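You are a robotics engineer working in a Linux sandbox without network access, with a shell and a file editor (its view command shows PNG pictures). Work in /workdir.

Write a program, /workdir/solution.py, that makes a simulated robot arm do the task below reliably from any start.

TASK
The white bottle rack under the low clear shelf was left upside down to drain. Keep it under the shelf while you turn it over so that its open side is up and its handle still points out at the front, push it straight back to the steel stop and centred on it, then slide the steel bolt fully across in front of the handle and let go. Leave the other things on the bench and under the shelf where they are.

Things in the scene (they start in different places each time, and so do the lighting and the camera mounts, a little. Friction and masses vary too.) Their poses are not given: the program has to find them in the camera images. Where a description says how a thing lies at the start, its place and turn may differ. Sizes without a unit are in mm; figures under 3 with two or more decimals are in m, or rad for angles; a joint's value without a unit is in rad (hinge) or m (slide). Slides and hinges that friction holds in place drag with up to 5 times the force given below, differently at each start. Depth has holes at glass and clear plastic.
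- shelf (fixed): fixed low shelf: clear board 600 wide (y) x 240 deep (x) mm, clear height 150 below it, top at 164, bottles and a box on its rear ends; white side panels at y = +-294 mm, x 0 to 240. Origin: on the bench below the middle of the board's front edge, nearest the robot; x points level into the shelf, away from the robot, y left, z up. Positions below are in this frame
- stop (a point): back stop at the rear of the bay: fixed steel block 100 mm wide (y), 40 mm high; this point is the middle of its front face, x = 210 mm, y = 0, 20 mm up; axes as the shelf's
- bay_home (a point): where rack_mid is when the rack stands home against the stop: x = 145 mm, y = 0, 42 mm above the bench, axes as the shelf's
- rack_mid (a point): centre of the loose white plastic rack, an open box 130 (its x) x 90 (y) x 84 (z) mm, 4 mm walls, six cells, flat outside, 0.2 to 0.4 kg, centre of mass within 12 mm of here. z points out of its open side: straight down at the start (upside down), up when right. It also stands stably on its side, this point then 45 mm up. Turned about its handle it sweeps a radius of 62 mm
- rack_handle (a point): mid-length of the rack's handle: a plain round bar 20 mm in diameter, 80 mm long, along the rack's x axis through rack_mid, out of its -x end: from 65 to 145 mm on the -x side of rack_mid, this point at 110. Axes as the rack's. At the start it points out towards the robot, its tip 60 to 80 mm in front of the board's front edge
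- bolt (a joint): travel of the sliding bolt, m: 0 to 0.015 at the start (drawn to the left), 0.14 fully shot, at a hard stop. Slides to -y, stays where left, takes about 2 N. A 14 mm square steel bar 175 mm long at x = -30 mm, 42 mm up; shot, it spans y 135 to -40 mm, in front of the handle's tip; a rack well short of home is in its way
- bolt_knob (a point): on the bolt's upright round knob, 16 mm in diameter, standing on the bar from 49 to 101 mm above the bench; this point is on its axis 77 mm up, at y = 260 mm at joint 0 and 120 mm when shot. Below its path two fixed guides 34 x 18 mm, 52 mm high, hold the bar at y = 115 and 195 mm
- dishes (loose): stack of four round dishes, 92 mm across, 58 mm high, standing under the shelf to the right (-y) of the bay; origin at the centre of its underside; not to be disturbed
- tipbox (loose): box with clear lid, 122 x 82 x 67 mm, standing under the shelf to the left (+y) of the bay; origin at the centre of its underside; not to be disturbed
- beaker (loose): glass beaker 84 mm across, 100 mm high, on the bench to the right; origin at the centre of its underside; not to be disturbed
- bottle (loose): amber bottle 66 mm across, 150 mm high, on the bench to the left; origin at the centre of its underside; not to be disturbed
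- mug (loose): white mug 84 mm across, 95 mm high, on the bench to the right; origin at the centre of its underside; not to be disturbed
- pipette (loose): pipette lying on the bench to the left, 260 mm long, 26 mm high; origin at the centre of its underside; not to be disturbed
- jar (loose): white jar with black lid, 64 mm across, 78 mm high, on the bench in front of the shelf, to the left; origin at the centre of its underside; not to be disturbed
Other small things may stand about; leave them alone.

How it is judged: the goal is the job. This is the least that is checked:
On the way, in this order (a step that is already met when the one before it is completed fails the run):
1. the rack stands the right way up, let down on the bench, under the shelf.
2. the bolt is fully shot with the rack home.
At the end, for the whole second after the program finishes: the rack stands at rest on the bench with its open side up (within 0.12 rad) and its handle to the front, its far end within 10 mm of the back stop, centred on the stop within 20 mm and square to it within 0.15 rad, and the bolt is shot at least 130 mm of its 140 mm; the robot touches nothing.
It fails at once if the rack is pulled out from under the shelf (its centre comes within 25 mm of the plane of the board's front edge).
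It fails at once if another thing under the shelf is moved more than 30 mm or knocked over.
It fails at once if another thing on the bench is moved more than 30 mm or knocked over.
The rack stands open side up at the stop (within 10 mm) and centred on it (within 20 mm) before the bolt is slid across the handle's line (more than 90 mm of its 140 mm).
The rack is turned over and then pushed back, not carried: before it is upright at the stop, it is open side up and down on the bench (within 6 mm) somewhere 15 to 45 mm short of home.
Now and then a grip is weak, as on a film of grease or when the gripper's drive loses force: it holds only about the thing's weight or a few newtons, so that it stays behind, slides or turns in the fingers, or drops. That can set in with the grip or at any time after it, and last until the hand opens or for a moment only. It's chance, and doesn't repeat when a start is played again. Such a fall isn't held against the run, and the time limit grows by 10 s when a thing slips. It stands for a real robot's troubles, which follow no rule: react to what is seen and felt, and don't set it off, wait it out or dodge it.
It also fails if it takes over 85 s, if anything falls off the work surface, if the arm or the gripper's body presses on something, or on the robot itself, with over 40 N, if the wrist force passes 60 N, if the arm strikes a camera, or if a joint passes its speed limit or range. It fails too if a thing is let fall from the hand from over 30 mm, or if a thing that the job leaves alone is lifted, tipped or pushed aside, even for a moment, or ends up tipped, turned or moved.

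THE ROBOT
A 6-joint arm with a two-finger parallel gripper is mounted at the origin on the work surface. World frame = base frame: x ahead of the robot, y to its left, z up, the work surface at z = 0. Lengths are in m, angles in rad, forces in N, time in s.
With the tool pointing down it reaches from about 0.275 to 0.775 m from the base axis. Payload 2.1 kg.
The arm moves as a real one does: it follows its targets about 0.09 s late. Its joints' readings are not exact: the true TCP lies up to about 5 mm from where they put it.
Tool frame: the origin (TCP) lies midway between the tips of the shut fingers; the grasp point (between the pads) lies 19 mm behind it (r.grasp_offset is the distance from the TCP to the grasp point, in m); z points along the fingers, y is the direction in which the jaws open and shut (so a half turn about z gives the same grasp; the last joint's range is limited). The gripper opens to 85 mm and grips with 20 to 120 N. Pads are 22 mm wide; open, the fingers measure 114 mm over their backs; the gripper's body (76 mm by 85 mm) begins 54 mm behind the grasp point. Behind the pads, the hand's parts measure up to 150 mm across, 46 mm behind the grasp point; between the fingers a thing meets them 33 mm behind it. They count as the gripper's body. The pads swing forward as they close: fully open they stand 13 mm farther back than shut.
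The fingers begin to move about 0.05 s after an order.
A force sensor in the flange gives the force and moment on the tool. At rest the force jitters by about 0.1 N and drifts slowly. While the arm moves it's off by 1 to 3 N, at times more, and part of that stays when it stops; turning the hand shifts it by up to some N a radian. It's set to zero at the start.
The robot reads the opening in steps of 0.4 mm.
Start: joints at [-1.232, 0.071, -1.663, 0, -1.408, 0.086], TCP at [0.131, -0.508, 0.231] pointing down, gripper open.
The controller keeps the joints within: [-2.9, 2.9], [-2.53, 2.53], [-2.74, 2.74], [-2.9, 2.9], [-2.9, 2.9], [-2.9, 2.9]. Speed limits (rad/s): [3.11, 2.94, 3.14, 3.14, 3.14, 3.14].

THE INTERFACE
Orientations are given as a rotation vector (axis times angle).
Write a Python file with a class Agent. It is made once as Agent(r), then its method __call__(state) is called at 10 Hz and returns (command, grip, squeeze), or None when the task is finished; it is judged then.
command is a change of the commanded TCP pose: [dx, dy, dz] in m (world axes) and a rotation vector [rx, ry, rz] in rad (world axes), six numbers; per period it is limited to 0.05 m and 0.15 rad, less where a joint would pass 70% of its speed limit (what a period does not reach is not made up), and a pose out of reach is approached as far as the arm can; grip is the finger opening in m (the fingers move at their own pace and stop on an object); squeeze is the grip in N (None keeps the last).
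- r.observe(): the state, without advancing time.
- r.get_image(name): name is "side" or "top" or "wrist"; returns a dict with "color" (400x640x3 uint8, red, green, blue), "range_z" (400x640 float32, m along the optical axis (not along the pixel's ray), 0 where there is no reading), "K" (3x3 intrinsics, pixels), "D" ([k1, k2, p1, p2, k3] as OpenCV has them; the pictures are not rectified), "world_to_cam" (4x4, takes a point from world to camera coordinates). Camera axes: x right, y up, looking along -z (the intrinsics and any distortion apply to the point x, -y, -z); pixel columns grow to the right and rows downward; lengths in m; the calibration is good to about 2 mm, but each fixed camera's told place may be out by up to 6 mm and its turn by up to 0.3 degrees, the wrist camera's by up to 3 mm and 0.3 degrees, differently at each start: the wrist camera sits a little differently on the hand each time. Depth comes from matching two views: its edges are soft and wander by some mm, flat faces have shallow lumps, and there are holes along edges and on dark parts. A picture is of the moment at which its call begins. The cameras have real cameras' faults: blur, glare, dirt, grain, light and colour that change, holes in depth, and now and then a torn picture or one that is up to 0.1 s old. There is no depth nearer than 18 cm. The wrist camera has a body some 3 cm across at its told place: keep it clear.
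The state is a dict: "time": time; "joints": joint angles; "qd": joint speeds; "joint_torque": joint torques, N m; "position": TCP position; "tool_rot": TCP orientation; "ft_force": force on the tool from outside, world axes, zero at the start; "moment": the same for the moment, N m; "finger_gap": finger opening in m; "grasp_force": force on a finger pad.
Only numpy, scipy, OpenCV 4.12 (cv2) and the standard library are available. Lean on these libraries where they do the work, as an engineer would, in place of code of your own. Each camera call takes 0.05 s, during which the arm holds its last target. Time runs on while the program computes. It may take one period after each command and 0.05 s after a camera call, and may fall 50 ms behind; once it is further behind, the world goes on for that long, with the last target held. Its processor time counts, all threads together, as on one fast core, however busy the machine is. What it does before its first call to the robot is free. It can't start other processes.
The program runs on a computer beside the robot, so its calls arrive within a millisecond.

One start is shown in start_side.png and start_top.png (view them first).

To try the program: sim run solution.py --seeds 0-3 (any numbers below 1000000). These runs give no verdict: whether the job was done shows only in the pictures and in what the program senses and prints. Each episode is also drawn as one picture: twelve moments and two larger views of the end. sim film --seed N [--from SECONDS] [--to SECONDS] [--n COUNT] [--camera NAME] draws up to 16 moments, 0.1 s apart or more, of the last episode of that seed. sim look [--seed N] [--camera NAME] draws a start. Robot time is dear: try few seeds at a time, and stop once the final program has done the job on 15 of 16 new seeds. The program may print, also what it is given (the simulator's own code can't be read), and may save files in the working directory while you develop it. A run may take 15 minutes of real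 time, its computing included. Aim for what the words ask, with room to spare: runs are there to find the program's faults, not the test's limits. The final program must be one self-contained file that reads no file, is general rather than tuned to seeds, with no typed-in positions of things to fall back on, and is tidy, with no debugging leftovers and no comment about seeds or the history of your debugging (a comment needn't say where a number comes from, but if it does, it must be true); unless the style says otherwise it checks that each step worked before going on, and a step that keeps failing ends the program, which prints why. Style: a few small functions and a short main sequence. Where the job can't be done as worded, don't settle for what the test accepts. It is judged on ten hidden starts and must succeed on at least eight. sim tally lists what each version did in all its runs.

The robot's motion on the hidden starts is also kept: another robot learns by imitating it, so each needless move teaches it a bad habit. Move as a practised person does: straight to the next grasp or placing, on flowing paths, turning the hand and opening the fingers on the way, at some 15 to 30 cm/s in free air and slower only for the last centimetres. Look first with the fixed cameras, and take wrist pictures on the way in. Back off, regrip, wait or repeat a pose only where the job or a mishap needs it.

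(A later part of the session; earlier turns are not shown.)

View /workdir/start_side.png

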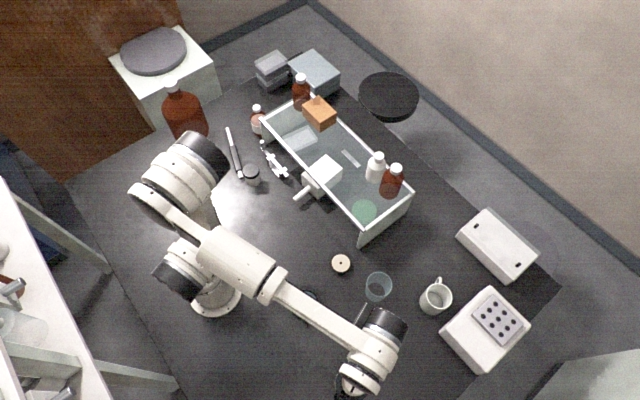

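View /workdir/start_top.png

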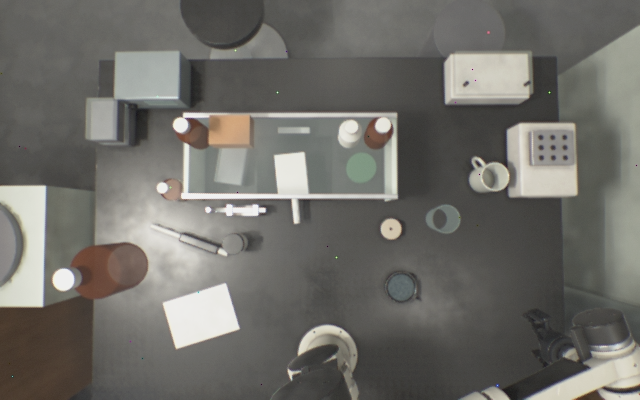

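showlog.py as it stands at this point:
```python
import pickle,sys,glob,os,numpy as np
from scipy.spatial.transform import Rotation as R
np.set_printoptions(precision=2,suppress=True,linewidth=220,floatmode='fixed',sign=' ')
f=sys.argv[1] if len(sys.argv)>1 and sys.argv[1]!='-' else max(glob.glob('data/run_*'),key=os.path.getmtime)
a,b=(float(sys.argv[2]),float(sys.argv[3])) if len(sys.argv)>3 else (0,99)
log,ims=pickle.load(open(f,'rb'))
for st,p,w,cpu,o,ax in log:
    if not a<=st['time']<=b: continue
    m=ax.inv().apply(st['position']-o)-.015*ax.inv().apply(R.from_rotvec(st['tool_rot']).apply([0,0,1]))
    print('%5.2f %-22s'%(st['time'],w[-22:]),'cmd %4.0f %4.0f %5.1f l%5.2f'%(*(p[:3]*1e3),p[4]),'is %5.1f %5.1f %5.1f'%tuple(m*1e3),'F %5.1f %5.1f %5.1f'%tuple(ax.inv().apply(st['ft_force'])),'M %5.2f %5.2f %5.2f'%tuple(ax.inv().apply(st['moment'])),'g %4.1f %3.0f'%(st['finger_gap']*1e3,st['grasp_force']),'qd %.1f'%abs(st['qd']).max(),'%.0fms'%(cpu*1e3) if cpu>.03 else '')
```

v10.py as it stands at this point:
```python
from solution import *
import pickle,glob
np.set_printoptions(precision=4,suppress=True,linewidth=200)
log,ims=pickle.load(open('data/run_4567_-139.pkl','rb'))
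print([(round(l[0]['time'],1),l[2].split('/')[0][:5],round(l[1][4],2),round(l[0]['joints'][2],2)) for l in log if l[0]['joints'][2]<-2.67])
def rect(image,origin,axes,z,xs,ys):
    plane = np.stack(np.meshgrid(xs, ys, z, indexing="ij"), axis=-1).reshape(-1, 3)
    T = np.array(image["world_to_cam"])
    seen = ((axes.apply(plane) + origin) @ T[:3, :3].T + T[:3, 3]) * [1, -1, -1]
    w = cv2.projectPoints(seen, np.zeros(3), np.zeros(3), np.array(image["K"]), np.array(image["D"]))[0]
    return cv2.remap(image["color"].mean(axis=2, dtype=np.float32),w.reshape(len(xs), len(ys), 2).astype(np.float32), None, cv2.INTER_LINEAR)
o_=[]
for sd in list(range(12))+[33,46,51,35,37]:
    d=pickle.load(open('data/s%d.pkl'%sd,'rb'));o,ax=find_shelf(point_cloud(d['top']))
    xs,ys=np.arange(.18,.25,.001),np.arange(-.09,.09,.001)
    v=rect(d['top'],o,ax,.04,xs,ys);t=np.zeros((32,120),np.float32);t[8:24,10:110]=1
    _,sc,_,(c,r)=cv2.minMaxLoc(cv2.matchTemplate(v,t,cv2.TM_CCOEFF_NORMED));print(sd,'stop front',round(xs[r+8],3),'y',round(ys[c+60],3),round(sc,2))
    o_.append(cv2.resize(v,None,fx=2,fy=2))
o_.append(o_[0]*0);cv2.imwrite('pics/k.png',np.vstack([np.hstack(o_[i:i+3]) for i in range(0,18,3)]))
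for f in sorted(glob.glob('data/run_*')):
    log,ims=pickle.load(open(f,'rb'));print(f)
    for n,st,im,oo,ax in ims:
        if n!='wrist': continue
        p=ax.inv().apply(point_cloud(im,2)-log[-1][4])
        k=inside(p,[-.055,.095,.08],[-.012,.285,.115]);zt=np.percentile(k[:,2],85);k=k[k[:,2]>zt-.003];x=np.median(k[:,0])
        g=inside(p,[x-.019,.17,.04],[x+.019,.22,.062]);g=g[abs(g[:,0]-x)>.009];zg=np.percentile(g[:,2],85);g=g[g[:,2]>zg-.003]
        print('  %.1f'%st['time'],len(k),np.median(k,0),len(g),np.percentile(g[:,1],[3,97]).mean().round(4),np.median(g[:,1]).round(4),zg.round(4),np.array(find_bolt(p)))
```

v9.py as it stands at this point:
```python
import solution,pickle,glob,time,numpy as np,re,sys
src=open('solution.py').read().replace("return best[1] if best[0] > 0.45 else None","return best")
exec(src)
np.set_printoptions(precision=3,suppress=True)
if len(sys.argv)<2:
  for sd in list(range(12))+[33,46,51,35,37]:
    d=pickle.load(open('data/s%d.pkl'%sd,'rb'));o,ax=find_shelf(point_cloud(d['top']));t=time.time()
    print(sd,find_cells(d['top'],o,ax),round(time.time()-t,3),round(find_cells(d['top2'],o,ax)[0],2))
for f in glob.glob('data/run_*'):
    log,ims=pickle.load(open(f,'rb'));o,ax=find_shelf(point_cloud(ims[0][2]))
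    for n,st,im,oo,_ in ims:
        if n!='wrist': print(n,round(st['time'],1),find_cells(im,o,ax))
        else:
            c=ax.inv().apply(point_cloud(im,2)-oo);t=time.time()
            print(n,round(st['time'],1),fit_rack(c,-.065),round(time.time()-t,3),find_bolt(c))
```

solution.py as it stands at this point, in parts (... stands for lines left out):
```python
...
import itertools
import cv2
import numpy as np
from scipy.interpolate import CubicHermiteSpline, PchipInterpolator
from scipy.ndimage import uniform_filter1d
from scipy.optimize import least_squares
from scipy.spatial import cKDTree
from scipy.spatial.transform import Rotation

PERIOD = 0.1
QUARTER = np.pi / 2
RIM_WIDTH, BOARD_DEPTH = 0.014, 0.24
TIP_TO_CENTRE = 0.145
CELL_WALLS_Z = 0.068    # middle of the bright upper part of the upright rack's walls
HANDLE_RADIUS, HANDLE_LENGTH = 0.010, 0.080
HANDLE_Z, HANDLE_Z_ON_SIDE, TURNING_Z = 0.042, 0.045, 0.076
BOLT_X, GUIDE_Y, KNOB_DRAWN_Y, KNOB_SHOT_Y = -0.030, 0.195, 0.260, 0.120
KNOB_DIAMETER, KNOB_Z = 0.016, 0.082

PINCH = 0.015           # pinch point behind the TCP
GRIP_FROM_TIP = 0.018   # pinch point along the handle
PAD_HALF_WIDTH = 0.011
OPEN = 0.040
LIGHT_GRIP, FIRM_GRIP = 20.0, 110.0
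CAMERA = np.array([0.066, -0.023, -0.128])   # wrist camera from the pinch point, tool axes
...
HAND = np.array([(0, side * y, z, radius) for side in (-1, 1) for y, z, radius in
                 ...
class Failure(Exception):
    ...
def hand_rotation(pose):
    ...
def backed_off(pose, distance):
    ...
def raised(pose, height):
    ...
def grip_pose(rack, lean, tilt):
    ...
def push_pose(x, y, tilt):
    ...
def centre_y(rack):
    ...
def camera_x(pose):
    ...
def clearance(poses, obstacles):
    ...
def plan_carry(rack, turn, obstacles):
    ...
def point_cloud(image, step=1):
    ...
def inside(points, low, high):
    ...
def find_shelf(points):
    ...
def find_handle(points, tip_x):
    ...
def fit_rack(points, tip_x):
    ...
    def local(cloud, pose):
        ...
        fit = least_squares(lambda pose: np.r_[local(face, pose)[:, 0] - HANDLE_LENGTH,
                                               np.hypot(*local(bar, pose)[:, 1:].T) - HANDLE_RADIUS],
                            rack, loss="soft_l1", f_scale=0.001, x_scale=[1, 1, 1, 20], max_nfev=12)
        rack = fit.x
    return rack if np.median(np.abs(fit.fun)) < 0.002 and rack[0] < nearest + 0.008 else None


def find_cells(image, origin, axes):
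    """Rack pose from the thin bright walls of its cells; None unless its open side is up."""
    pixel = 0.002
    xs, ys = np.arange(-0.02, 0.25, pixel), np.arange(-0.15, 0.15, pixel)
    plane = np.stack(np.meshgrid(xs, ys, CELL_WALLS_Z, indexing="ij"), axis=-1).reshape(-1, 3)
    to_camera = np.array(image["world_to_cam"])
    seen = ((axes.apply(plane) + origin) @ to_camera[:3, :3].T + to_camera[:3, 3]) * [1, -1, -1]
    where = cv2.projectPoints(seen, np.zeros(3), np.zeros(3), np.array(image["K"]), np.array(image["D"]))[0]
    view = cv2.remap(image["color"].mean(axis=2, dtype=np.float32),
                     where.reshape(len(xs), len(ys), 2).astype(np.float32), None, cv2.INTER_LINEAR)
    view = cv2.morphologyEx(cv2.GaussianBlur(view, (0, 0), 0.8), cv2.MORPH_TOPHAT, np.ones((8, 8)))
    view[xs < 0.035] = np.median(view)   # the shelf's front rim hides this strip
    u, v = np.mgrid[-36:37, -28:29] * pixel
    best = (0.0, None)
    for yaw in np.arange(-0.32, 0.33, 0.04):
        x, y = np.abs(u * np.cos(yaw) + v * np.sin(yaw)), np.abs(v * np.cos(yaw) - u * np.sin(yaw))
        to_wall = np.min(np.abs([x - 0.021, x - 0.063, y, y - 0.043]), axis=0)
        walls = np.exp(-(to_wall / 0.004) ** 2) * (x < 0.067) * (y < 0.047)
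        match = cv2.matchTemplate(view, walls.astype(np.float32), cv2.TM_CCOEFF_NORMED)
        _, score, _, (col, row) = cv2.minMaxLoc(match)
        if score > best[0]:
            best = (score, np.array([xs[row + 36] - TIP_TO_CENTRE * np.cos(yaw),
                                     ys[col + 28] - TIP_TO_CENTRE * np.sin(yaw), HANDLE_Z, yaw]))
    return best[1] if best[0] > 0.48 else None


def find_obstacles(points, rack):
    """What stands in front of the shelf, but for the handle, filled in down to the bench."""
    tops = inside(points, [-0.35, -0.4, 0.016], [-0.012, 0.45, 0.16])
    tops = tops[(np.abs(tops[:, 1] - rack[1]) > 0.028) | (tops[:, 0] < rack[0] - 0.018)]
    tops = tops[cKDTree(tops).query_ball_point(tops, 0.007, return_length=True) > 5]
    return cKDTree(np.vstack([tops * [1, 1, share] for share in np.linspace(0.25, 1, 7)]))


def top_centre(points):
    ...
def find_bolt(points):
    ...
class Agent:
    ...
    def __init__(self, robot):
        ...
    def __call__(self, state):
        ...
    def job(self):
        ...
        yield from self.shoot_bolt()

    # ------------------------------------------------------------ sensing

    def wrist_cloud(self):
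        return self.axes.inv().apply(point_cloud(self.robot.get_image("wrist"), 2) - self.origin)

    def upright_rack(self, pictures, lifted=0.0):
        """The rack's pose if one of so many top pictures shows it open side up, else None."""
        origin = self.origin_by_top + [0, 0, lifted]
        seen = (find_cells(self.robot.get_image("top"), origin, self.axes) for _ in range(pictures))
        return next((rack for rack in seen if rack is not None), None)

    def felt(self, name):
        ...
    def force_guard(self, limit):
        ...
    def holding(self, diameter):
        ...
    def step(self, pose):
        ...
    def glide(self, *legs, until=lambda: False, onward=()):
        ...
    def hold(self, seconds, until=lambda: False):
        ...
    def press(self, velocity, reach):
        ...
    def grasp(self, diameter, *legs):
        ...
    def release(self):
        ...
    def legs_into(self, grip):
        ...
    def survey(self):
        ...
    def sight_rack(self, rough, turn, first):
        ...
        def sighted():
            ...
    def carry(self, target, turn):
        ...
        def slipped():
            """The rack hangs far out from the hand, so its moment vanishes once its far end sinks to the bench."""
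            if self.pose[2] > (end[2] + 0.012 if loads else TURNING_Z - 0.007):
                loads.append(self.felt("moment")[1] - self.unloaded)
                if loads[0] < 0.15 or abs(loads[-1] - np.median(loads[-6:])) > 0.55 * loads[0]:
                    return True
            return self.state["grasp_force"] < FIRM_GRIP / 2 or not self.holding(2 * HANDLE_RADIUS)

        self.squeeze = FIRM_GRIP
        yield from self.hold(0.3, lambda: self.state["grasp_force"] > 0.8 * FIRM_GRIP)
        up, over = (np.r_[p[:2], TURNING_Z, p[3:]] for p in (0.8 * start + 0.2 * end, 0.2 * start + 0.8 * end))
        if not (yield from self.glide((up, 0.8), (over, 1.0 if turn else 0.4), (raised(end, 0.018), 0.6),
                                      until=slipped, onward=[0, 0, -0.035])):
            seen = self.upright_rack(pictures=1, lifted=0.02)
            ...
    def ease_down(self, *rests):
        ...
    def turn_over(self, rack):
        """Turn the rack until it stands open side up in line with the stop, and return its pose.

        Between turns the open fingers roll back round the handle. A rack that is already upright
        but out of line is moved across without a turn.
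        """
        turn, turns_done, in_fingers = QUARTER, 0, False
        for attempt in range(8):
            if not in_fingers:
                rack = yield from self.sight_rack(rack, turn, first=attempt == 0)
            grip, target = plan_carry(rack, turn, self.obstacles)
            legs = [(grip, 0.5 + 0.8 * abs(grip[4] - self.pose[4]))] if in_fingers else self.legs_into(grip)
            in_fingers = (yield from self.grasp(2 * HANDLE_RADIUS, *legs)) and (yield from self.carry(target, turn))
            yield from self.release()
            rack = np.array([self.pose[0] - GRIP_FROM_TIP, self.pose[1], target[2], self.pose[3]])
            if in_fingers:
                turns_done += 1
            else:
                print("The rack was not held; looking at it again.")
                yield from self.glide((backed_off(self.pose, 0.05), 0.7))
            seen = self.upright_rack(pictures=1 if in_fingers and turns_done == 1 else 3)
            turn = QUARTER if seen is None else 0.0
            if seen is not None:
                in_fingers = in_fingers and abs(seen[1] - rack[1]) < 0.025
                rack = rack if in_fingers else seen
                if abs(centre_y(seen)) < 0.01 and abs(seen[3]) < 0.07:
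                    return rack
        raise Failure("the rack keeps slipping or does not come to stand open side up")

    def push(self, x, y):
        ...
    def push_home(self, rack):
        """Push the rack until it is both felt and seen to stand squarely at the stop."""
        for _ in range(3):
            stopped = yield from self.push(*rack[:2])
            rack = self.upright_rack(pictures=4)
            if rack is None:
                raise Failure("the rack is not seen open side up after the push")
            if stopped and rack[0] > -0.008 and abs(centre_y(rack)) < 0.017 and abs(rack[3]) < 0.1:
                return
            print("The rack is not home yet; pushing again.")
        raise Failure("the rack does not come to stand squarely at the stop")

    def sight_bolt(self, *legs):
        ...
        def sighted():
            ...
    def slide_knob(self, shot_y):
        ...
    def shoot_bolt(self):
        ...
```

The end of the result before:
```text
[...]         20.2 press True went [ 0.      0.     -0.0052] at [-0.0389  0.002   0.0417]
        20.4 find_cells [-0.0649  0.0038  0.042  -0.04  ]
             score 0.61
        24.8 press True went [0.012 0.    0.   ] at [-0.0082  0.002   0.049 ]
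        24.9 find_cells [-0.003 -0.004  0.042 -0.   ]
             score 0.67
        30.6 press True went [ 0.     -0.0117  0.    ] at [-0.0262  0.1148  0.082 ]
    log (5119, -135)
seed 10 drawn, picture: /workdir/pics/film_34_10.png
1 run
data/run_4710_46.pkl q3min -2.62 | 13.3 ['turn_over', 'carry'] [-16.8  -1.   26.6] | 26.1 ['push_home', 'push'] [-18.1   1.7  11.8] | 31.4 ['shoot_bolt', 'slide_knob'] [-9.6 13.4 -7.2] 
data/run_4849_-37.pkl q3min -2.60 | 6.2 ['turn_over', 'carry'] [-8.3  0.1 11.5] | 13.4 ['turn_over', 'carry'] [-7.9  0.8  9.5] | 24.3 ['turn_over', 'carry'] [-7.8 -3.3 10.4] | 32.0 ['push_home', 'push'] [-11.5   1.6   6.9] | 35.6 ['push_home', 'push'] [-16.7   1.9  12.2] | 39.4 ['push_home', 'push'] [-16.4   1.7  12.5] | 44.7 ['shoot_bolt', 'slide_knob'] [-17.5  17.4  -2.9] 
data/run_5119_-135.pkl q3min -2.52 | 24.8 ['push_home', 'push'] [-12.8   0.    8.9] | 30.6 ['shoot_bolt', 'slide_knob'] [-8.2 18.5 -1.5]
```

```bash
cd /workdir; python3 showlog.py data/run_4849_-37.pkl 11 13.6 | cut -c1-140; echo; python3 showlog.py data/run_5119_-135.pkl 3.5 5.2 | cut -c1-140; mkdir -p data/keep; cp data/run_* data/keep/
cat > v15.py <<'E'
exec(open('v10.py').read().split('o_=[]')[0].replace("log,ims=","#").replace("print([(","#"))
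o=[]
for f in sorted(glob.glob('data/run_*')):
    log,ims=pickle.load(open(f,'rb'));oo,ax=log[0][4],log[0][5]
    T=[i for i in ims if i[0]=='top']
    for n,st,im,_,_ in [T[1]]+T[-4:]:
        v=rect(im,oo,ax,.068,np.arange(-.02,.25,.002),np.arange(-.1,.1,.002))
        t=cv2.morphologyEx(cv2.GaussianBlur(v,(0,0),.8),cv2.MORPH_TOPHAT,np.ones((8,8)))
        o.append(cv2.resize(np.vstack([cv2.normalize(a,None,0,255,cv2.NORM_MINMAX) for a in (v,t)]),None,fx=2,fy=2).astype(np.uint8))
cv2.imwrite('pics/k.png',np.vstack([np.hstack(o[i:i+5]) for i in range(0,15,5)]))
E
python3 v15.py
```

View /workdir/pics/k.png

```text
11.00 turn_over/grasp/glide  cmd  -67   36  60.6 l-0.79 is -75.3  27.3  72.1 F  -0.9  -0.9  -0.7 M -0.31  0.35 -0.00 g 40.0   0 qd 0.3 
11.10 turn_over/grasp/glide  cmd  -63   41  54.7 l-0.79 is -71.7  32.6  66.2 F  -1.4  -1.3  -1.2 M -0.33  0.37  0.00 g 40.0   0 qd 0.3 
11.20 turn_over/grasp/glide  cmd  -58   45  49.3 l-0.79 is -67.3  37.1  59.7 F  -0.8  -1.6  -1.1 M -0.33  0.35 -0.01 g 40.0   0 qd 0.4 
11.30 turn_over/grasp/glide  cmd  -55   48  45.0 l-0.79 is -62.9  41.5  53.4 F  -0.4  -1.3  -1.1 M -0.33  0.36 -0.01 g 40.0   0 qd 0.4 
11.40 turn_over/grasp/glide  cmd  -52   50  42.5 l-0.79 is -58.8  45.5  47.8 F  -1.0  -1.8  -1.2 M -0.32  0.35 -0.02 g 40.0   0 qd 0.3 
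11.50 turn_over/grasp/glide  cmd  -52   50  41.9 l-0.79 is -55.4  48.4  43.8 F  -0.9  -1.3  -1.1 M -0.33  0.37 -0.01 g 40.0   0 qd 0.2 
11.60 _over/grasp/hold/glide cmd  -52   50  41.9 l-0.79 is -53.2  49.9  41.8 F  -0.6  -1.2  -1.2 M -0.33  0.36 -0.03 g 40.0   0 qd 0.1 
11.70 _over/grasp/hold/glide cmd  -52   50  41.9 l-0.79 is -52.3  50.1  41.8 F  -0.5  -1.2  -1.0 M -0.33  0.33 -0.03 g 34.0   0 qd 0.0 
11.80 _over/carry/hold/glide cmd  -52   50  41.9 l-0.79 is -52.0  50.1  42.1 F  -3.0   3.5   1.9 M  0.14  0.32  0.63 g 19.5  16 qd 0.0 
11.90 turn_over/carry/glide  cmd  -52   50  43.4 l-0.78 is -51.8  50.2  42.4 F  -6.3  -0.6   4.9 M  0.25  0.46  0.55 g 17.0 107 qd 0.0 
12.00 turn_over/carry/glide  cmd  -52   49  47.3 l-0.76 is -51.7  50.0  42.7 F  -0.7   0.0  -0.3 M -0.07  0.17  0.21 g 17.0 107 qd 0.1 
12.10 turn_over/carry/glide  cmd  -52   48  52.7 l-0.72 is -51.8  48.9  43.9 F  -0.6  -0.6  -2.1 M -0.28  0.37  0.09 g 17.0 107 qd 0.4 
12.20 turn_over/carry/glide  cmd  -52   47  59.0 l-0.68 is -52.0  47.9  47.6 F  -0.6  -1.6  -4.0 M -0.48  0.93 -0.03 g 17.0 107 qd 0.7 
12.30 turn_over/carry/glide  cmd  -52   45  65.2 l-0.63 is -52.1  47.1  53.2 F  -0.8  -1.5  -4.0 M -0.44  0.87 -0.02 g 17.0 107 qd 0.9 
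12.40 turn_over/carry/glide  cmd  -52   44  70.7 l-0.58 is -52.2  45.9  59.7 F  -0.1  -1.4  -3.1 M -0.41  0.82 -0.02 g 17.0 107 qd 1.1 
12.50 /carry/ease_down/glide cmd  -52   43  72.3 l-0.56 is -52.4  44.5  65.9 F   0.3  -2.2  -1.4 M -0.36 -0.00 -0.23 g 17.0 108 qd 1.2 
12.60 /carry/ease_down/glide cmd  -52   43  71.8 l-0.56 is -51.9  44.7  72.0 F  -0.2  -0.8  -2.1 M -0.30  0.77  0.05 g 17.0 109 qd 0.6 
12.70 /carry/ease_down/glide cmd  -52   44  69.8 l-0.58 is -51.9  44.9  73.8 F  -0.2  -1.1  -2.9 M -0.32  0.75  0.01 g 17.0 109 qd 0.2 
12.80 /carry/ease_down/glide cmd  -52   44  66.5 l-0.60 is -52.2  44.1  72.6 F  -0.7  -0.7  -2.2 M -0.19  0.61  0.16 g 17.0 109 qd 0.2 
12.90 /carry/ease_down/glide cmd  -52   45  62.4 l-0.63 is -51.7  43.9  70.2 F  -2.2  -0.4  -0.2 M -0.09  0.45  0.24 g 17.0 109 qd 0.5 
13.00 /carry/ease_down/glide cmd  -52   46  57.8 l-0.66 is -51.2  44.3  67.1 F  -3.4  -1.0   1.4 M -0.08  0.29  0.23 g 17.0 109 qd 0.7 
13.10 /carry/ease_down/glide cmd  -52   47  53.2 l-0.70 is -51.0  45.0  63.1 F  -4.4  -1.3   3.6 M  0.00  0.02  0.29 g 17.0 109 qd 0.8 
13.20 /carry/ease_down/glide cmd  -52   48  48.9 l-0.73 is -51.0  45.8  58.5 F  -6.0  -1.2   4.7 M  0.15 -0.33  0.42 g 17.0 109 qd 0.8 
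13.30 /carry/ease_down/glide cmd  -52   49  45.4 l-0.76 is -51.0  46.8  53.8 F  -7.6  -1.2   7.1 M  0.34 -0.72  0.57 g 17.0 109 qd 0.8 
13.40 /carry/ease_down/glide cmd  -52   50  42.9 l-0.78 is -51.2  47.7  49.3 F  -8.7  -0.5   8.5 M  0.54 -1.15  0.78 g 17.0 110 qd 0.7 
13.50 /carry/ease_down/glide cmd  -52   50  41.9 l-0.79 is -51.5  47.6  44.8 F  -0.3  -1.8   0.1 M -0.47  0.17 -0.02 g 17.0 111 qd 0.5 
13.60 ver/release/hold/glide cmd  -52   50  41.9 l-0.79 is -51.8  48.6  42.5 F  -4.8   0.0   9.7 M  0.37 -0.59  0.46 g 17.0 113 qd 0.3 

 3.50 turn_over/grasp/glide  cmd  -48  -30  43.2 l-0.79 is -52.9 -37.8  50.4 F   1.1  -0.4  -0.8 M -0.42  0.22  0.04 g 40.0   0 qd 0.1 
 3.60 turn_over/grasp/glide  cmd  -48  -29  42.0 l-0.79 is -50.3 -33.1  46.1 F   1.3  -0.2  -0.9 M -0.44  0.22  0.04 g 40.0   0 qd 0.1 
 3.70 _over/grasp/hold/glide cmd  -48  -29  42.0 l-0.79 is -48.5 -30.1  43.3 F   1.1  -0.5  -0.2 M -0.45  0.23  0.05 g 40.0   0 qd 0.0 
 3.80 _over/grasp/hold/glide cmd  -48  -29  42.0 l-0.79 is -47.8 -29.1  42.3 F   1.5  -0.6  -0.3 M -0.44  0.23  0.05 g 34.0   0 qd 0.0 
 3.90 _over/carry/hold/glide cmd  -48  -29  42.0 l-0.79 is -47.6 -29.2  42.1 F   0.5  -0.2  -2.0 M -0.70  0.54 -0.06 g 19.5  16 qd 0.0 
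 4.00 turn_over/carry/glide  cmd  -48  -29  43.5 l-0.78 is -47.6 -29.2  42.1 F   2.0  -0.2  -2.2 M -0.67  0.36 -0.01 g 16.6 107 qd 0.0 
 4.10 turn_over/carry/glide  cmd  -48  -28  47.3 l-0.76 is -47.6 -29.2  42.2 F   1.6  -1.5  -0.3 M -0.44  0.28 -0.12 g 16.6 107 qd 0.0 
 4.20 /carry/ease_down/glide cmd  -47  -28  48.7 l-0.75 is -47.9 -29.1  43.3 F   1.4  -0.9  -2.4 M -0.66  0.35 -0.07 g 19.8   8 qd 0.2 
 4.30 /carry/ease_down/glide cmd  -47  -28  49.1 l-0.75 is -47.8 -28.4  47.3 F   0.9   0.2  -2.7 M -0.69  0.67  0.04 g 19.1  23 qd 0.2 
 4.40 /carry/ease_down/glide cmd  -47  -28  48.7 l-0.75 is -46.9 -28.4  50.2 F   1.5  -0.5  -2.9 M -0.69  0.64  0.05 g 19.1  23 qd 0.1 
 4.50 /carry/ease_down/glide cmd  -47  -28  47.7 l-0.75 is -47.0 -28.4  50.1 F   1.3  -0.5  -2.9 M -0.65  0.58  0.07 g 19.1  23 qd 0.0 
 4.60 /carry/ease_down/glide cmd  -48  -29  46.4 l-0.76 is -47.6 -28.1  48.7 F   2.0  -0.6  -2.8 M -0.56  0.42  0.05 g 19.1  23 qd 0.1 
 4.70 /carry/ease_down/glide cmd  -48  -29  45.0 l-0.77 is -47.9 -28.1  47.5 F   0.0  -1.1  -2.0 M -0.49  0.45  0.16 g 19.1  23 qd 0.1 
 4.80 /carry/ease_down/glide cmd  -48  -29  43.6 l-0.78 is -47.8 -28.4  46.1 F  -0.1  -0.5  -1.2 M -0.39  0.36  0.22 g 19.1  23 qd 0.1 
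 4.90 /carry/ease_down/glide cmd  -48  -29  42.6 l-0.78 is -47.8 -28.7  44.7 F  -0.7  -0.1  -0.5 M -0.34  0.25  0.31 g 19.1  23 qd 0.1 
 5.00 /carry/ease_down/glide cmd  -48  -29  42.0 l-0.79 is -47.8 -28.9  43.5 F  -0.4   0.6  -0.1 M -0.30  0.09  0.39 g 19.1  23 qd 0.1 
 5.10 ver/release/hold/glide cmd  -48  -29  42.0 l-0.79 is -47.8 -28.9  42.6 F  -1.5   1.0   2.7 M  0.03 -0.08  0.57 g 19.1  23 qd 0.0 
 5.20 ver/release/hold/glide cmd  -48  -29  42.0 l-0.79 is -47.6 -29.1  42.3 F   1.0  -0.1  -0.8 M -0.44  0.22  0.04 g 25.1   0 qd 0.0
```

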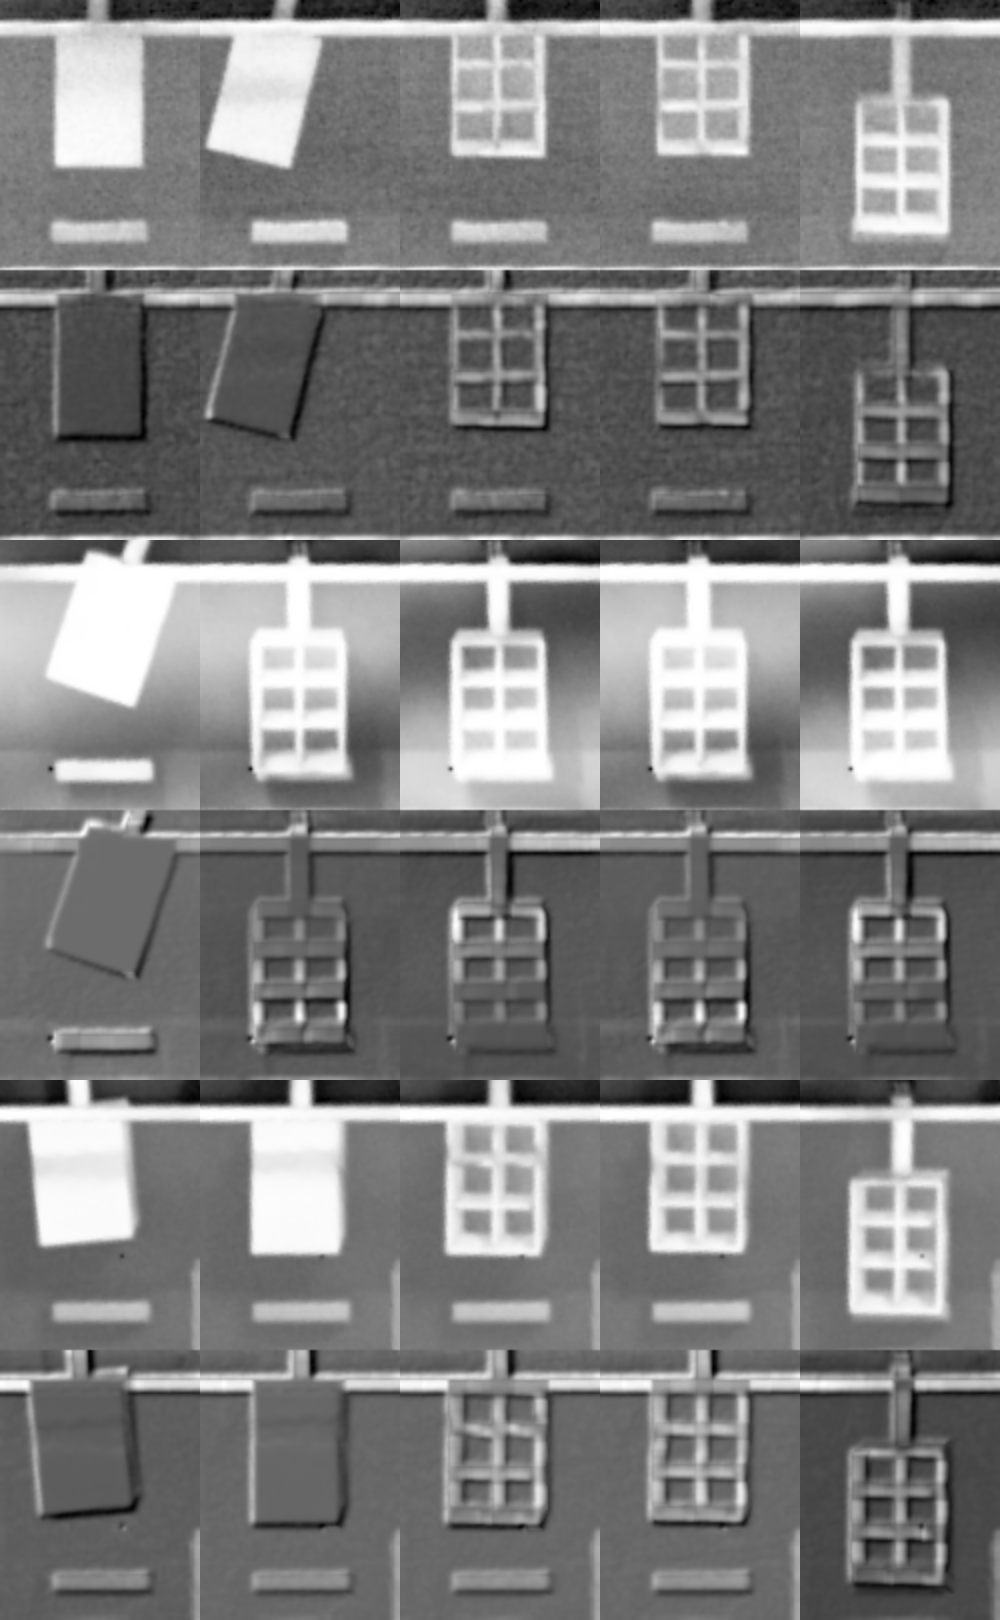

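```bash
cd /workdir; python3 - <<'E'
s=open('solution.py').read()
def rep(a,b):
    global s
    assert s.count(a)==1,a
    s=s.replace(a,b)
rep('"""Rack pose from the thin bright walls of its cells; None unless its open side is up."""','"""Rack pose from its six cells, dark between bright walls; None unless its open side is up."""')
rep('''    view = cv2.morphologyEx(cv2.GaussianBlur(view, (0, 0), 0.8), cv2.MORPH_TOPHAT, np.ones((8, 8)))
    view[xs < 0.035] = np.median(view)   # the shelf's front rim hides this strip
''','''    view = np.sqrt(cv2.morphologyEx(cv2.GaussianBlur(view, (0, 0), 1.0), cv2.MORPH_BLACKHAT, np.ones((23, 23))) + 2)
    view[xs < 0.02] = np.median(view)   # the shelf's front rim and the hand hide this strip
''')
rep("np.mgrid[-36:37, -28:29]","np.mgrid[-32:33, -24:25]")
rep("xs[row + 36]","xs[row + 32]");rep("ys[col + 28]","ys[col + 24]")
rep('''        walls = np.exp(-(to_wall / 0.004) ** 2) * (x < 0.067) * (y < 0.047)
        match = cv2.matchTemplate(view, walls.astype(np.float32), cv2.TM_CCOEFF_NORMED)
''','''        cells = (1 - np.exp(-(to_wall / 0.006) ** 4)) * (x < 0.063) * (y < 0.043)
        match = cv2.matchTemplate(view, cells.astype(np.float32), cv2.TM_CCOEFF_NORMED)
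''')
open('solution.py','w').write(s)
E
cat > v9.py <<'E'
import pickle,glob,time,numpy as np,re,sys
src=re.sub(r"return best\[1\] if best.*","return best",open('solution.py').read());exec(src)
np.set_printoptions(precision=3,suppress=True,linewidth=200)
sc=[]
for sd in list(range(12))+[33,46,51,35,37]:
    d=pickle.load(open('data/s%d.pkl'%sd,'rb'));o,ax=find_shelf(point_cloud(d['top']))
    sc+=[find_cells(d[k],o,ax)[0] for k in('top','top2')]
print('flat',np.array(sc))
for f in glob.glob('data/keep/run_*'):
    log,ims=pickle.load(open(f,'rb'));print(f)
    for n,st,im,oo,_ in ims:
        if n=='top': r=find_cells(im,log[0][4],log[0][5]);print('  ',round(st['time'],1),round(r[0],2),r[1] if r[0]>.5 else '')
E
python3 v9.py
```

```text
flat [0.393 0.406 0.308 0.337 0.276 0.341 0.351 0.332 0.448 0.449 0.381 0.376 0.343 0.303 0.341 0.345 0.276 0.277 0.359 0.396 0.392 0.386 0.279 0.293 0.356 0.32  0.345 0.355 0.389 0.389 0.355 0.356 0.318
 0.331]
data/keep/run_4710_46.pkl
   0.0 0.34 
   7.2 0.35 
   8.3 0.32 
   14.2 0.34 
   14.2 0.33 
   14.2 0.36 
   20.6 0.76 [-0.081 -0.004  0.042 -0.   ]
   21.8 0.78 [-0.081  0.     0.042 -0.   ]
   26.2 0.89 [-0.005  0.     0.042 -0.   ]
data/keep/run_5119_-135.pkl
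   0.0 0.39 
   6.0 0.35 
   6.0 0.35 
   6.0 0.35 
   12.3 0.36 
   13.7 0.31 
   19.3 0.9 [-0.065 -0.004  0.042 -0.   ]
   20.4 0.92 [-0.065  0.     0.042 -0.   ]
   24.9 0.91 [-0.005 -0.002  0.042 -0.   ]
data/keep/run_4849_-37.pkl
   0.0 0.28 
   8.2 0.3 
   8.2 0.32 
   8.2 0.29 
   14.5 0.27 
   14.5 0.27 
   14.5 0.28 
   20.7 0.27 
   21.8 0.28 
   26.9 0.71 [-0.081  0.004  0.042 -0.   ]
   27.8 0.71 [-0.041  0.     0.042 -0.   ]
   32.1 0.79 [-0.005 -0.002  0.042 -0.   ]
   35.8 0.8 [-0.007 -0.002  0.042 -0.   ]
   35.8 0.79 [-0.005 -0.002  0.042 -0.   ]
   39.5 0.81 [-0.007 -0.002  0.042 -0.   ]
```

```bash
cd /workdir; cat > v16.py <<'E'
exec(open('v10.py').read().split('o_=[]')[0].replace("log,ims=","#").replace("print([(","#"))
np.set_printoptions(precision=2)
xs,ys=np.arange(-.02,.25,.002),np.arange(-.15,.15,.002)
pos,neg=[],[]
for sd in list(range(12))+[33,46,51,35,37]:
    d=pickle.load(open('data/s%d.pkl'%sd,'rb'));o,ax=find_shelf(point_cloud(d['top']));neg.append(rect(d['top'],o,ax,.068,xs,ys))
for f in glob.glob('data/keep/run_*'):
    log,ims=pickle.load(open(f,'rb'))
    for n,st,im,oo,_ in ims:
        if n=='top':
            up=st['time']>{'4710':20,'5119':19,'4849':26}[f[14:18]]
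            (pos if up else neg).append((rect(im,log[0][4],log[0][5],.068,xs,ys)) )
def match(v,k,sq,mask,hu,hv):
    v=cv2.morphologyEx(cv2.GaussianBlur(v,(0,0),1.),cv2.MORPH_BLACKHAT,np.ones((k,k)))
    if sq:v=np.sqrt(v+sq)
    v[xs<mask]=np.median(v)
    u,w=np.mgrid[-32:hu+1,-hv:hv+1]*.002;x,y=abs(u),abs(w)
    t=np.min(np.abs([x-.021,x-.063,y,y-.043]),axis=0);c=(1-np.exp(-(t/.006)**4))*(x<.063)*(y<.043)
    return cv2.matchTemplate(v,c.astype(np.float32),cv2.TM_CCOEFF_NORMED).max(1)
for k in (15,17,19,23):
 for sq in (2,10):
  for mask in (.02,-1):
   for hu,hv in ((32,24),(32,28)):
    P=[match(v,k,sq,mask,hu,hv) for v in pos];N=max(match(v,k,sq,mask,hu,hv).max() for v in neg)
    am=[p.max()-p[abs(np.arange(len(p))-p.argmax())>10].max() for p in P]
    print(k,sq,mask,hv,'neg %.2f pos %.2f amb %.2f'%(N,min(p.max() for p in P),min(am)),[int(round((xs[p.argmax()+32]-.145)*1e3)) for p in P])
E
python3 v16.py
```

```text
15 2 0.02 24 neg 0.42 pos 0.68 amb 0.02 [-81, -81, -5, -65, -67, -5, -81, -83, -5, -7, -5, -7]
15 2 0.02 28 neg 0.41 pos 0.71 amb 0.01 [-81, -81, -5, -65, -67, -5, -81, -83, -5, -7, -5, -7]
15 2 -1 24 neg 0.42 pos 0.69 amb 0.03 [-79, -81, -5, -65, -67, -5, -81, -83, -5, -7, -5, -7]
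15 2 -1 28 neg 0.41 pos 0.71 amb 0.02 [-79, -81, -5, -65, -67, -5, -81, -83, -5, -7, -5, -7]
15 10 0.02 24 neg 0.40 pos 0.67 amb 0.02 [-81, -81, -5, -65, -67, -5, -81, -83, -5, -7, -5, -7]
15 10 0.02 28 neg 0.39 pos 0.69 amb 0.02 [-81, -81, -5, -65, -67, -5, -81, -83, -5, -7, -5, -7]
15 10 -1 24 neg 0.40 pos 0.67 amb 0.04 [-79, -81, -5, -65, -67, -5, -81, -83, -5, -7, -5, -7]
15 10 -1 28 neg 0.39 pos 0.70 amb 0.03 [-79, -81, -5, -65, -67, -5, -81, -83, -5, -7, -5, -7]
17 2 0.02 24 neg 0.43 pos 0.70 amb 0.01 [-81, -81, -5, -65, -67, -5, -81, -83, -5, -7, -5, -7]
17 2 0.02 28 neg 0.41 pos 0.73 amb 0.00 [-81, -81, -5, -65, -67, -5, -81, -83, -5, -7, -5, -7]
17 2 -1 24 neg 0.42 pos 0.71 amb 0.02 [-81, -81, -5, -65, -67, -5, -81, -83, -5, -7, -5, -7]
17 2 -1 28 neg 0.39 pos 0.73 amb 0.01 [-81, -81, -5, -65, -67, -5, -81, -83, -5, -7, -5, -7]
17 10 0.02 24 neg 0.41 pos 0.68 amb 0.01 [-81, -81, -5, -65, -67, -5, -81, -83, -5, -7, -5, -7]
17 10 0.02 28 neg 0.41 pos 0.71 amb 0.01 [-81, -81, -5, -65, -67, -5, -81, -83, -5, -7, -5, -7]
17 10 -1 24 neg 0.40 pos 0.69 amb 0.03 [-81, -81, -5, -65, -67, -5, -81, -83, -5, -7, -5, -7]
17 10 -1 28 neg 0.38 pos 0.71 amb 0.02 [-81, -81, -5, -65, -67, -5, -81, -83, -5, -7, -5, -7]
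19 2 0.02 24 neg 0.45 pos 0.70 amb 0.00 [-81, -81, -5, -65, -67, -5, -81, -83, -5, -7, -5, -7]
19 2 0.02 28 neg 0.41 pos 0.73 amb 0.00 [-81, -81, -5, -65, -67, -5, -81, -41, -5, -7, -5, -7]
19 2 -1 24 neg 0.42 pos 0.70 amb 0.01 [-81, -81, -5, -65, -67, -5, -81, -83, -5, -7, -5, -7]
19 2 -1 28 neg 0.40 pos 0.73 amb 0.00 [-81, -81, -5, -65, -67, -5, -81, -83, -5, -7, -5, -7]
19 10 0.02 24 neg 0.42 pos 0.69 amb 0.01 [-81, -81, -5, -65, -67, -5, -81, -83, -5, -7, -5, -7]
19 10 0.02 28 neg 0.41 pos 0.71 amb 0.00 [-81, -81, -5, -65, -67, -5, -81, -83, -5, -7, -5, -7]
19 10 -1 24 neg 0.41 pos 0.69 amb 0.02 [-81, -81, -5, -65, -67, -5, -81, -83, -5, -7, -5, -7]
19 10 -1 28 neg 0.39 pos 0.71 amb 0.01 [-81, -81, -5, -65, -67, -5, -81, -83, -5, -7, -5, -7]
23 2 0.02 24 neg 0.44 pos 0.71 amb 0.00 [-81, -81, -5, -65, -65, -5, -81, -41, -5, -7, -5, -7]
23 2 0.02 28 neg 0.39 pos 0.73 amb 0.01 [-81, -81, -5, -65, -65, -5, -81, -41, -5, -7, -5, -7]
23 2 -1 24 neg 0.38 pos 0.70 amb 0.01 [-79, -79, -5, -65, -67, -5, -81, -41, -5, -7, -5, -7]
23 2 -1 28 neg 0.40 pos 0.71 amb 0.01 [-79, -79, -5, -65, -67, -5, -81, -41, -5, -7, -5, -7]
23 10 0.02 24 neg 0.42 pos 0.69 amb 0.00 [-81, -81, -5, -65, -65, -5, -81, -41, -5, -7, -5, -7]
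23 10 0.02 28 neg 0.39 pos 0.71 amb 0.01 [-81, -81, -5, -65, -65, -5, -81, -41, -5, -7, -5, -7]
23 10 -1 24 neg 0.38 pos 0.69 amb 0.01 [-79, -79, -5, -65, -67, -5, -81, -41, -5, -7, -5, -7]
23 10 -1 28 neg 0.40 pos 0.70 amb 0.01 [-79, -79, -5, -65, -67, -5, -81, -41, -5, -7, -5, -7]
```

```bash
cd /workdir; python3 - <<'E'
src=open('v16.py').read().split('def match')[0];exec(src)
def match(v,k,w8,hu,mode):
    g=cv2.GaussianBlur(v,(0,0),1.)
    b=np.sqrt(cv2.morphologyEx(g,cv2.MORPH_BLACKHAT,np.ones((k,k)))+2)
    u,w=np.mgrid[-32:hu+1,-28:29]*.002;x,y=abs(u),abs(w)
    t=np.min(np.abs([x-.021,x-.063,y,y-.043]),axis=0);c=(1-np.exp(-(t/.006)**4))*(x<.063)*(y<.043)
    box=1.*(x<.067)*(y<.047)
    A=cv2.matchTemplate(b,c.astype(np.float32),cv2.TM_CCOEFF_NORMED)
    B=cv2.matchTemplate(g,(box-mode*c).astype(np.float32),cv2.TM_CCOEFF_NORMED)
    return ((1-w8)*A+w8*B).max(1)
for k in (17,21):
 for w8 in (.3,.5):
  for mode in (0,.6,1):
   for hu in (34,40):
    P=[match(v,k,w8,hu,mode) for v in pos];N=max(match(v,k,w8,hu,mode).max() for v in neg)
    am=[p.max()-p[abs(np.arange(len(p))-p.argmax())>10].max() for p in P]
    print(k,w8,mode,hu,'neg %.2f pos %.2f amb %.2f'%(N,min(p.max() for p in P),min(am)),[int(round((xs[p.argmax()+32]-.145)*1e3)) for p in P])
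E
```

```text
17 0.3 0 34 neg 0.42 pos 0.67 amb 0.01 [-79, -81, -5, -65, -65, -5, -81, -83, -5, -7, -5, -7]
17 0.3 0 40 neg 0.44 pos 0.66 amb 0.01 [-79, -79, -5, -63, -65, -3, -81, -83, -5, -7, -5, -7]
17 0.3 0.6 34 neg 0.34 pos 0.71 amb 0.00 [-79, -81, -5, -65, -65, -5, -81, -41, -5, -7, -5, -7]
17 0.3 0.6 40 neg 0.37 pos 0.72 amb 0.01 [-79, -79, -5, -63, -65, -3, -81, -41, -5, -7, -5, -7]
17 0.3 1 34 neg 0.29 pos 0.69 amb 0.01 [-79, -81, -5, -65, -65, -5, -81, -41, -5, -7, -5, -7]
17 0.3 1 40 neg 0.31 pos 0.69 amb 0.03 [-79, -81, -5, -65, -65, -5, -81, -41, -5, -7, -5, -7]
17 0.5 0 34 neg 0.56 pos 0.61 amb 0.01 [-79, -79, -5, -65, -65, -5, -81, -83, -5, -7, -5, -7]
17 0.5 0 40 neg 0.58 pos 0.58 amb 0.04 [-79, -79, -5, -61, -63, -3, -79, -81, -3, -5, -3, -5]
17 0.5 0.6 34 neg 0.41 pos 0.69 amb 0.01 [-79, -79, -5, -65, -65, -5, -81, -41, -5, -7, -5, -7]
17 0.5 0.6 40 neg 0.46 pos 0.67 amb 0.00 [-79, -79, -5, -63, -65, -3, -81, -83, -5, -5, -5, -5]
17 0.5 1 34 neg 0.26 pos 0.65 amb 0.02 [-79, -79, -5, -65, -65, -5, -81, -41, -5, -7, -5, -7]
17 0.5 1 40 neg 0.30 pos 0.65 amb 0.02 [-79, -79, -5, -65, -65, -3, -81, -41, -5, -5, -5, -5]
21 0.3 0 34 neg 0.39 pos 0.66 amb 0.00 [-79, -79, -5, -65, -65, -5, -81, -41, -5, -7, -5, -7]
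21 0.3 0 40 neg 0.41 pos 0.65 amb 0.01 [-79, -79, -5, -63, -65, -3, -81, -41, -5, -7, -5, -5]
21 0.3 0.6 34 neg 0.31 pos 0.70 amb 0.01 [-79, -79, -5, -65, -65, -5, -81, -41, -5, -7, -5, -7]
21 0.3 0.6 40 neg 0.34 pos 0.71 amb 0.03 [-79, -79, -5, -63, -65, -3, -81, -41, -5, -5, -5, -5]
21 0.3 1 34 neg 0.29 pos 0.68 amb 0.02 [-79, -81, -5, -65, -65, -5, -81, -41, -5, -7, -5, -7]
21 0.3 1 40 neg 0.30 pos 0.68 amb 0.04 [-79, -81, -5, -65, -65, -3, -81, -41, -5, -5, -5, -5]
21 0.5 0 34 neg 0.54 pos 0.61 amb 0.00 [-79, -79, -5, -63, -65, -5, -81, -83, -5, -7, -5, -7]
21 0.5 0 40 neg 0.53 pos 0.58 amb 0.03 [-77, -79, -5, -61, -63, -3, -79, -81, -3, -5, -3, -5]
21 0.5 0.6 34 neg 0.39 pos 0.69 amb 0.02 [-79, -79, -5, -65, -65, -5, -81, -41, -5, -7, -5, -7]
21 0.5 0.6 40 neg 0.42 pos 0.67 amb 0.01 [-79, -79, -5, -63, -65, -3, -81, -41, -5, -5, -5, -5]
21 0.5 1 34 neg 0.25 pos 0.65 amb 0.02 [-79, -79, -5, -65, -65, -5, -81, -41, -5, -7, -5, -5]
21 0.5 1 40 neg 0.29 pos 0.65 amb 0.03 [-79, -79, -5, -63, -65, -3, -81, -41, -5, -5, -5, -5]
```

```bash
cd /workdir; python3 - <<'E'
s=open('solution.py').read()
def rep(a,b):
    global s
    assert s.count(a)==1,a
    s=s.replace(a,b)
a=s.index('def find_cells');b=s.index('def find_obstacles')
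s=s[:a]+'''def plan_view(image, origin, axes, xs, ys, z):
    """The picture's brightness on a level grid in the shelf's frame."""
    grid = np.stack(np.meshgrid(xs, ys, z, indexing="ij"), axis=-1).reshape(-1, 3)
    to_camera = np.array(image["world_to_cam"])
    seen = ((axes.apply(grid) + origin) @ to_camera[:3, :3].T + to_camera[:3, 3]) * [1, -1, -1]
    where = cv2.projectPoints(seen, np.zeros(3), np.zeros(3), np.array(image["K"]), np.array(image["D"]))[0]
    return cv2.remap(image["color"].mean(axis=2, dtype=np.float32),
                     where.reshape(len(xs), len(ys), 2).astype(np.float32), None, cv2.INTER_LINEAR)


def find_cells(image, origin, axes, tip_x, lifted):
    """Rack pose from its six cells, dark between bright walls; None unless its open side is up.

    The rows of cells look alike, so a near tie goes to the place nearer the expected tip_x.
    """
    xs, ys = np.arange(-0.02, 0.25, 0.002), np.arange(-0.15, 0.15, 0.002)
    view = cv2.GaussianBlur(plan_view(image, origin, axes, xs, ys, CELL_WALLS_Z + lifted), (0, 0), 1.0)
    holes = np.sqrt(cv2.morphologyEx(view, cv2.MORPH_BLACKHAT, np.ones((17, 17))) + 2)
    u, v = np.mgrid[-32:33, -28:29] * 0.002
    xs, ys = xs[32:-32], ys[28:-28]
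    best = (0.55, None)
    for yaw in np.arange(-0.4, 0.41, 0.04):
        x, y = np.abs(u * np.cos(yaw) + v * np.sin(yaw)), np.abs(v * np.cos(yaw) - u * np.sin(yaw))
        to_wall = np.min(np.abs([x - 0.021, x - 0.063, y, y - 0.043]), axis=0)
        cells = (1 - np.exp(-(to_wall / 0.006) ** 4)) * (x < 0.063) * (y < 0.043)
        tips = xs - TIP_TO_CENTRE * np.cos(yaw)
        match = cv2.matchTemplate(holes, cells.astype(np.float32), cv2.TM_CCOEFF_NORMED)
        _, score, _, (col, row) = cv2.minMaxLoc(match - 0.1 * (np.abs(tips - tip_x) > 0.022)[:, None])
        if score > best[0]:
            best = (score, np.array([tips[row], ys[col] - TIP_TO_CENTRE * np.sin(yaw), HANDLE_Z, yaw]))
    return best[1]


'''+s[b:]
rep('''    def upright_rack(self, pictures, lifted=0.0):''','''    def upright_rack(self, tip_x, pictures, lifted=0.0):''')
rep('''        origin = self.origin_by_top + [0, 0, lifted]
        seen = (find_cells(self.robot.get_image("top"), origin, self.axes) for _ in range(pictures))
''','''        seen = (find_cells(self.robot.get_image("top"), self.origin_by_top, self.axes, tip_x, lifted)
                for _ in range(pictures))
''')
rep("self.upright_rack(pictures=1, lifted","self.upright_rack(target[0], pictures=1, lifted")
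rep('''                yield from self.glide((backed_off(self.pose, 0.05), 0.7))
            seen = self.upright_rack(pictures=1 if''','''                yield from self.glide((backed_off(self.pose, 0.05), 0.7))
            seen = self.upright_rack(rack[0], pictures=1 if''')
rep("self.upright_rack(pictures=4)","self.upright_rack(0.0, pictures=4)")
rep("rack[0] > -0.008","rack[0] > -0.012")
rep('''CELL_WALLS_Z = 0.068    # middle of the bright upper part of the upright rack's walls''','''CELL_WALLS_Z = 0.060    # height at which the upright rack's walls appear, seen from above at a slant''')
open('solution.py','w').write(s)
E
python3 - <<'E'
from solution import *
import pickle,glob,time
np.set_printoptions(precision=3,suppress=True)
for f in glob.glob('data/keep/run_*'):
    log,ims=pickle.load(open(f,'rb'));print(f)
    for n,st,im,oo,_ in ims:
        if n=='top':
            t=time.time();r=find_cells(im,log[0][4],log[0][5],0 if st['time']>{'4710':25,'5119':24,'4849':30}[f[14:18]] else -.07,0)
            print('  ',round(st['time'],1),r,round(time.time()-t,3)) if r is not None else print(end='-')
E
```

```text
data/keep/run_4710_46.pkl
------   20.6 [-0.079 -0.004  0.042 -0.   ] 0.023
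   21.8 [-0.079  0.     0.042 -0.   ] 0.021
   26.2 [-0.005  0.     0.042 -0.   ] 0.023
data/keep/run_5119_-135.pkl
------   19.3 [-0.063 -0.004  0.042 -0.   ] 0.021
   20.4 [-0.065 -0.002  0.042 -0.   ] 0.022
   24.9 [-0.003 -0.002  0.042 -0.   ] 0.027
data/keep/run_4849_-37.pkl
---------   26.9 [-0.081  0.004  0.042 -0.   ] 0.019
   27.8 [-0.081  0.     0.042 -0.   ] 0.018
   32.1 [-0.003 -0.002  0.042 -0.   ] 0.018
   35.8 [-0.005 -0.002  0.042 -0.   ] 0.018
   35.8 [-0.003 -0.002  0.042 -0.   ] 0.02
   39.5 [-0.005 -0.002  0.042 -0.   ] 0.019
```

```bash
cd /workdir; sed -i 's/rack\[0\] > -0.012/rack[0] > -0.010/' solution.py; awk 'length>120' solution.py; sim run solution.py --seeds 100-107
```

```text
seed 100: ran (27.35 s)
  peaks (forces smoothed over 0.04 s; joint_speed as a share of its limit): {'wrist_N': 22.07, 'joint_speed': 0.59}
seed 101: ran (26.95 s)
  peaks (forces smoothed over 0.04 s; joint_speed as a share of its limit): {'wrist_N': 26.44, 'joint_speed': 0.56}
seed 102: ran (26.35 s)
  peaks (forces smoothed over 0.04 s; joint_speed as a share of its limit): {'wrist_N': 27.52, 'joint_speed': 0.57}
seed 103: ran (26.95 s)
  peaks (forces smoothed over 0.04 s; joint_speed as a share of its limit): {'wrist_N': 31.14, 'joint_speed': 0.59}
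seed 104: ran (27.15 s)
  peaks (forces smoothed over 0.04 s; joint_speed as a share of its limit): {'wrist_N': 18.78, 'joint_speed': 0.56}
seed 105: ran (40.45 s)
  peaks (forces smoothed over 0.04 s; joint_speed as a share of its limit): {'wrist_N': 10.44, 'joint_speed': 0.25}
  printed:
    The rack was not held; looking at it again.
    The rack was not held; looking at it again.
    The rack was not held; looking at it again.
    The rack was not held; looking at it again.
    The rack was not held; looking at it again.
    The rack was not held; looking at it again.
    The rack was not held; looking at it again.
    The rack was not held; looking at it again.
    Stopped: the rack keeps slipping or does not come to stand open side up
seed 106: ran (26.85 s)
  peaks (forces smoothed over 0.04 s; joint_speed as a share of its limit): {'wrist_N': 18.96, 'joint_speed': 0.53}
seed 107: ran (26.75 s)
  peaks (forces smoothed over 0.04 s; joint_speed as a share of its limit): {'wrist_N': 20.22, 'joint_speed': 0.6}
seed 100 drawn, picture: /workdir/pics/film_43_100.png
seed 101 drawn, picture: /workdir/pics/film_43_101.png
seed 102 drawn, picture: /workdir/pics/film_43_102.png
seed 103 drawn, picture: /workdir/pics/film_43_103.png
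seed 104 drawn, picture: /workdir/pics/film_43_104.png
seed 105 drawn, picture: /workdir/pics/film_43_105.png
seed 106 drawn, picture: /workdir/pics/film_43_106.png
seed 107 drawn, picture: /workdir/pics/film_43_107.png
8 run
```

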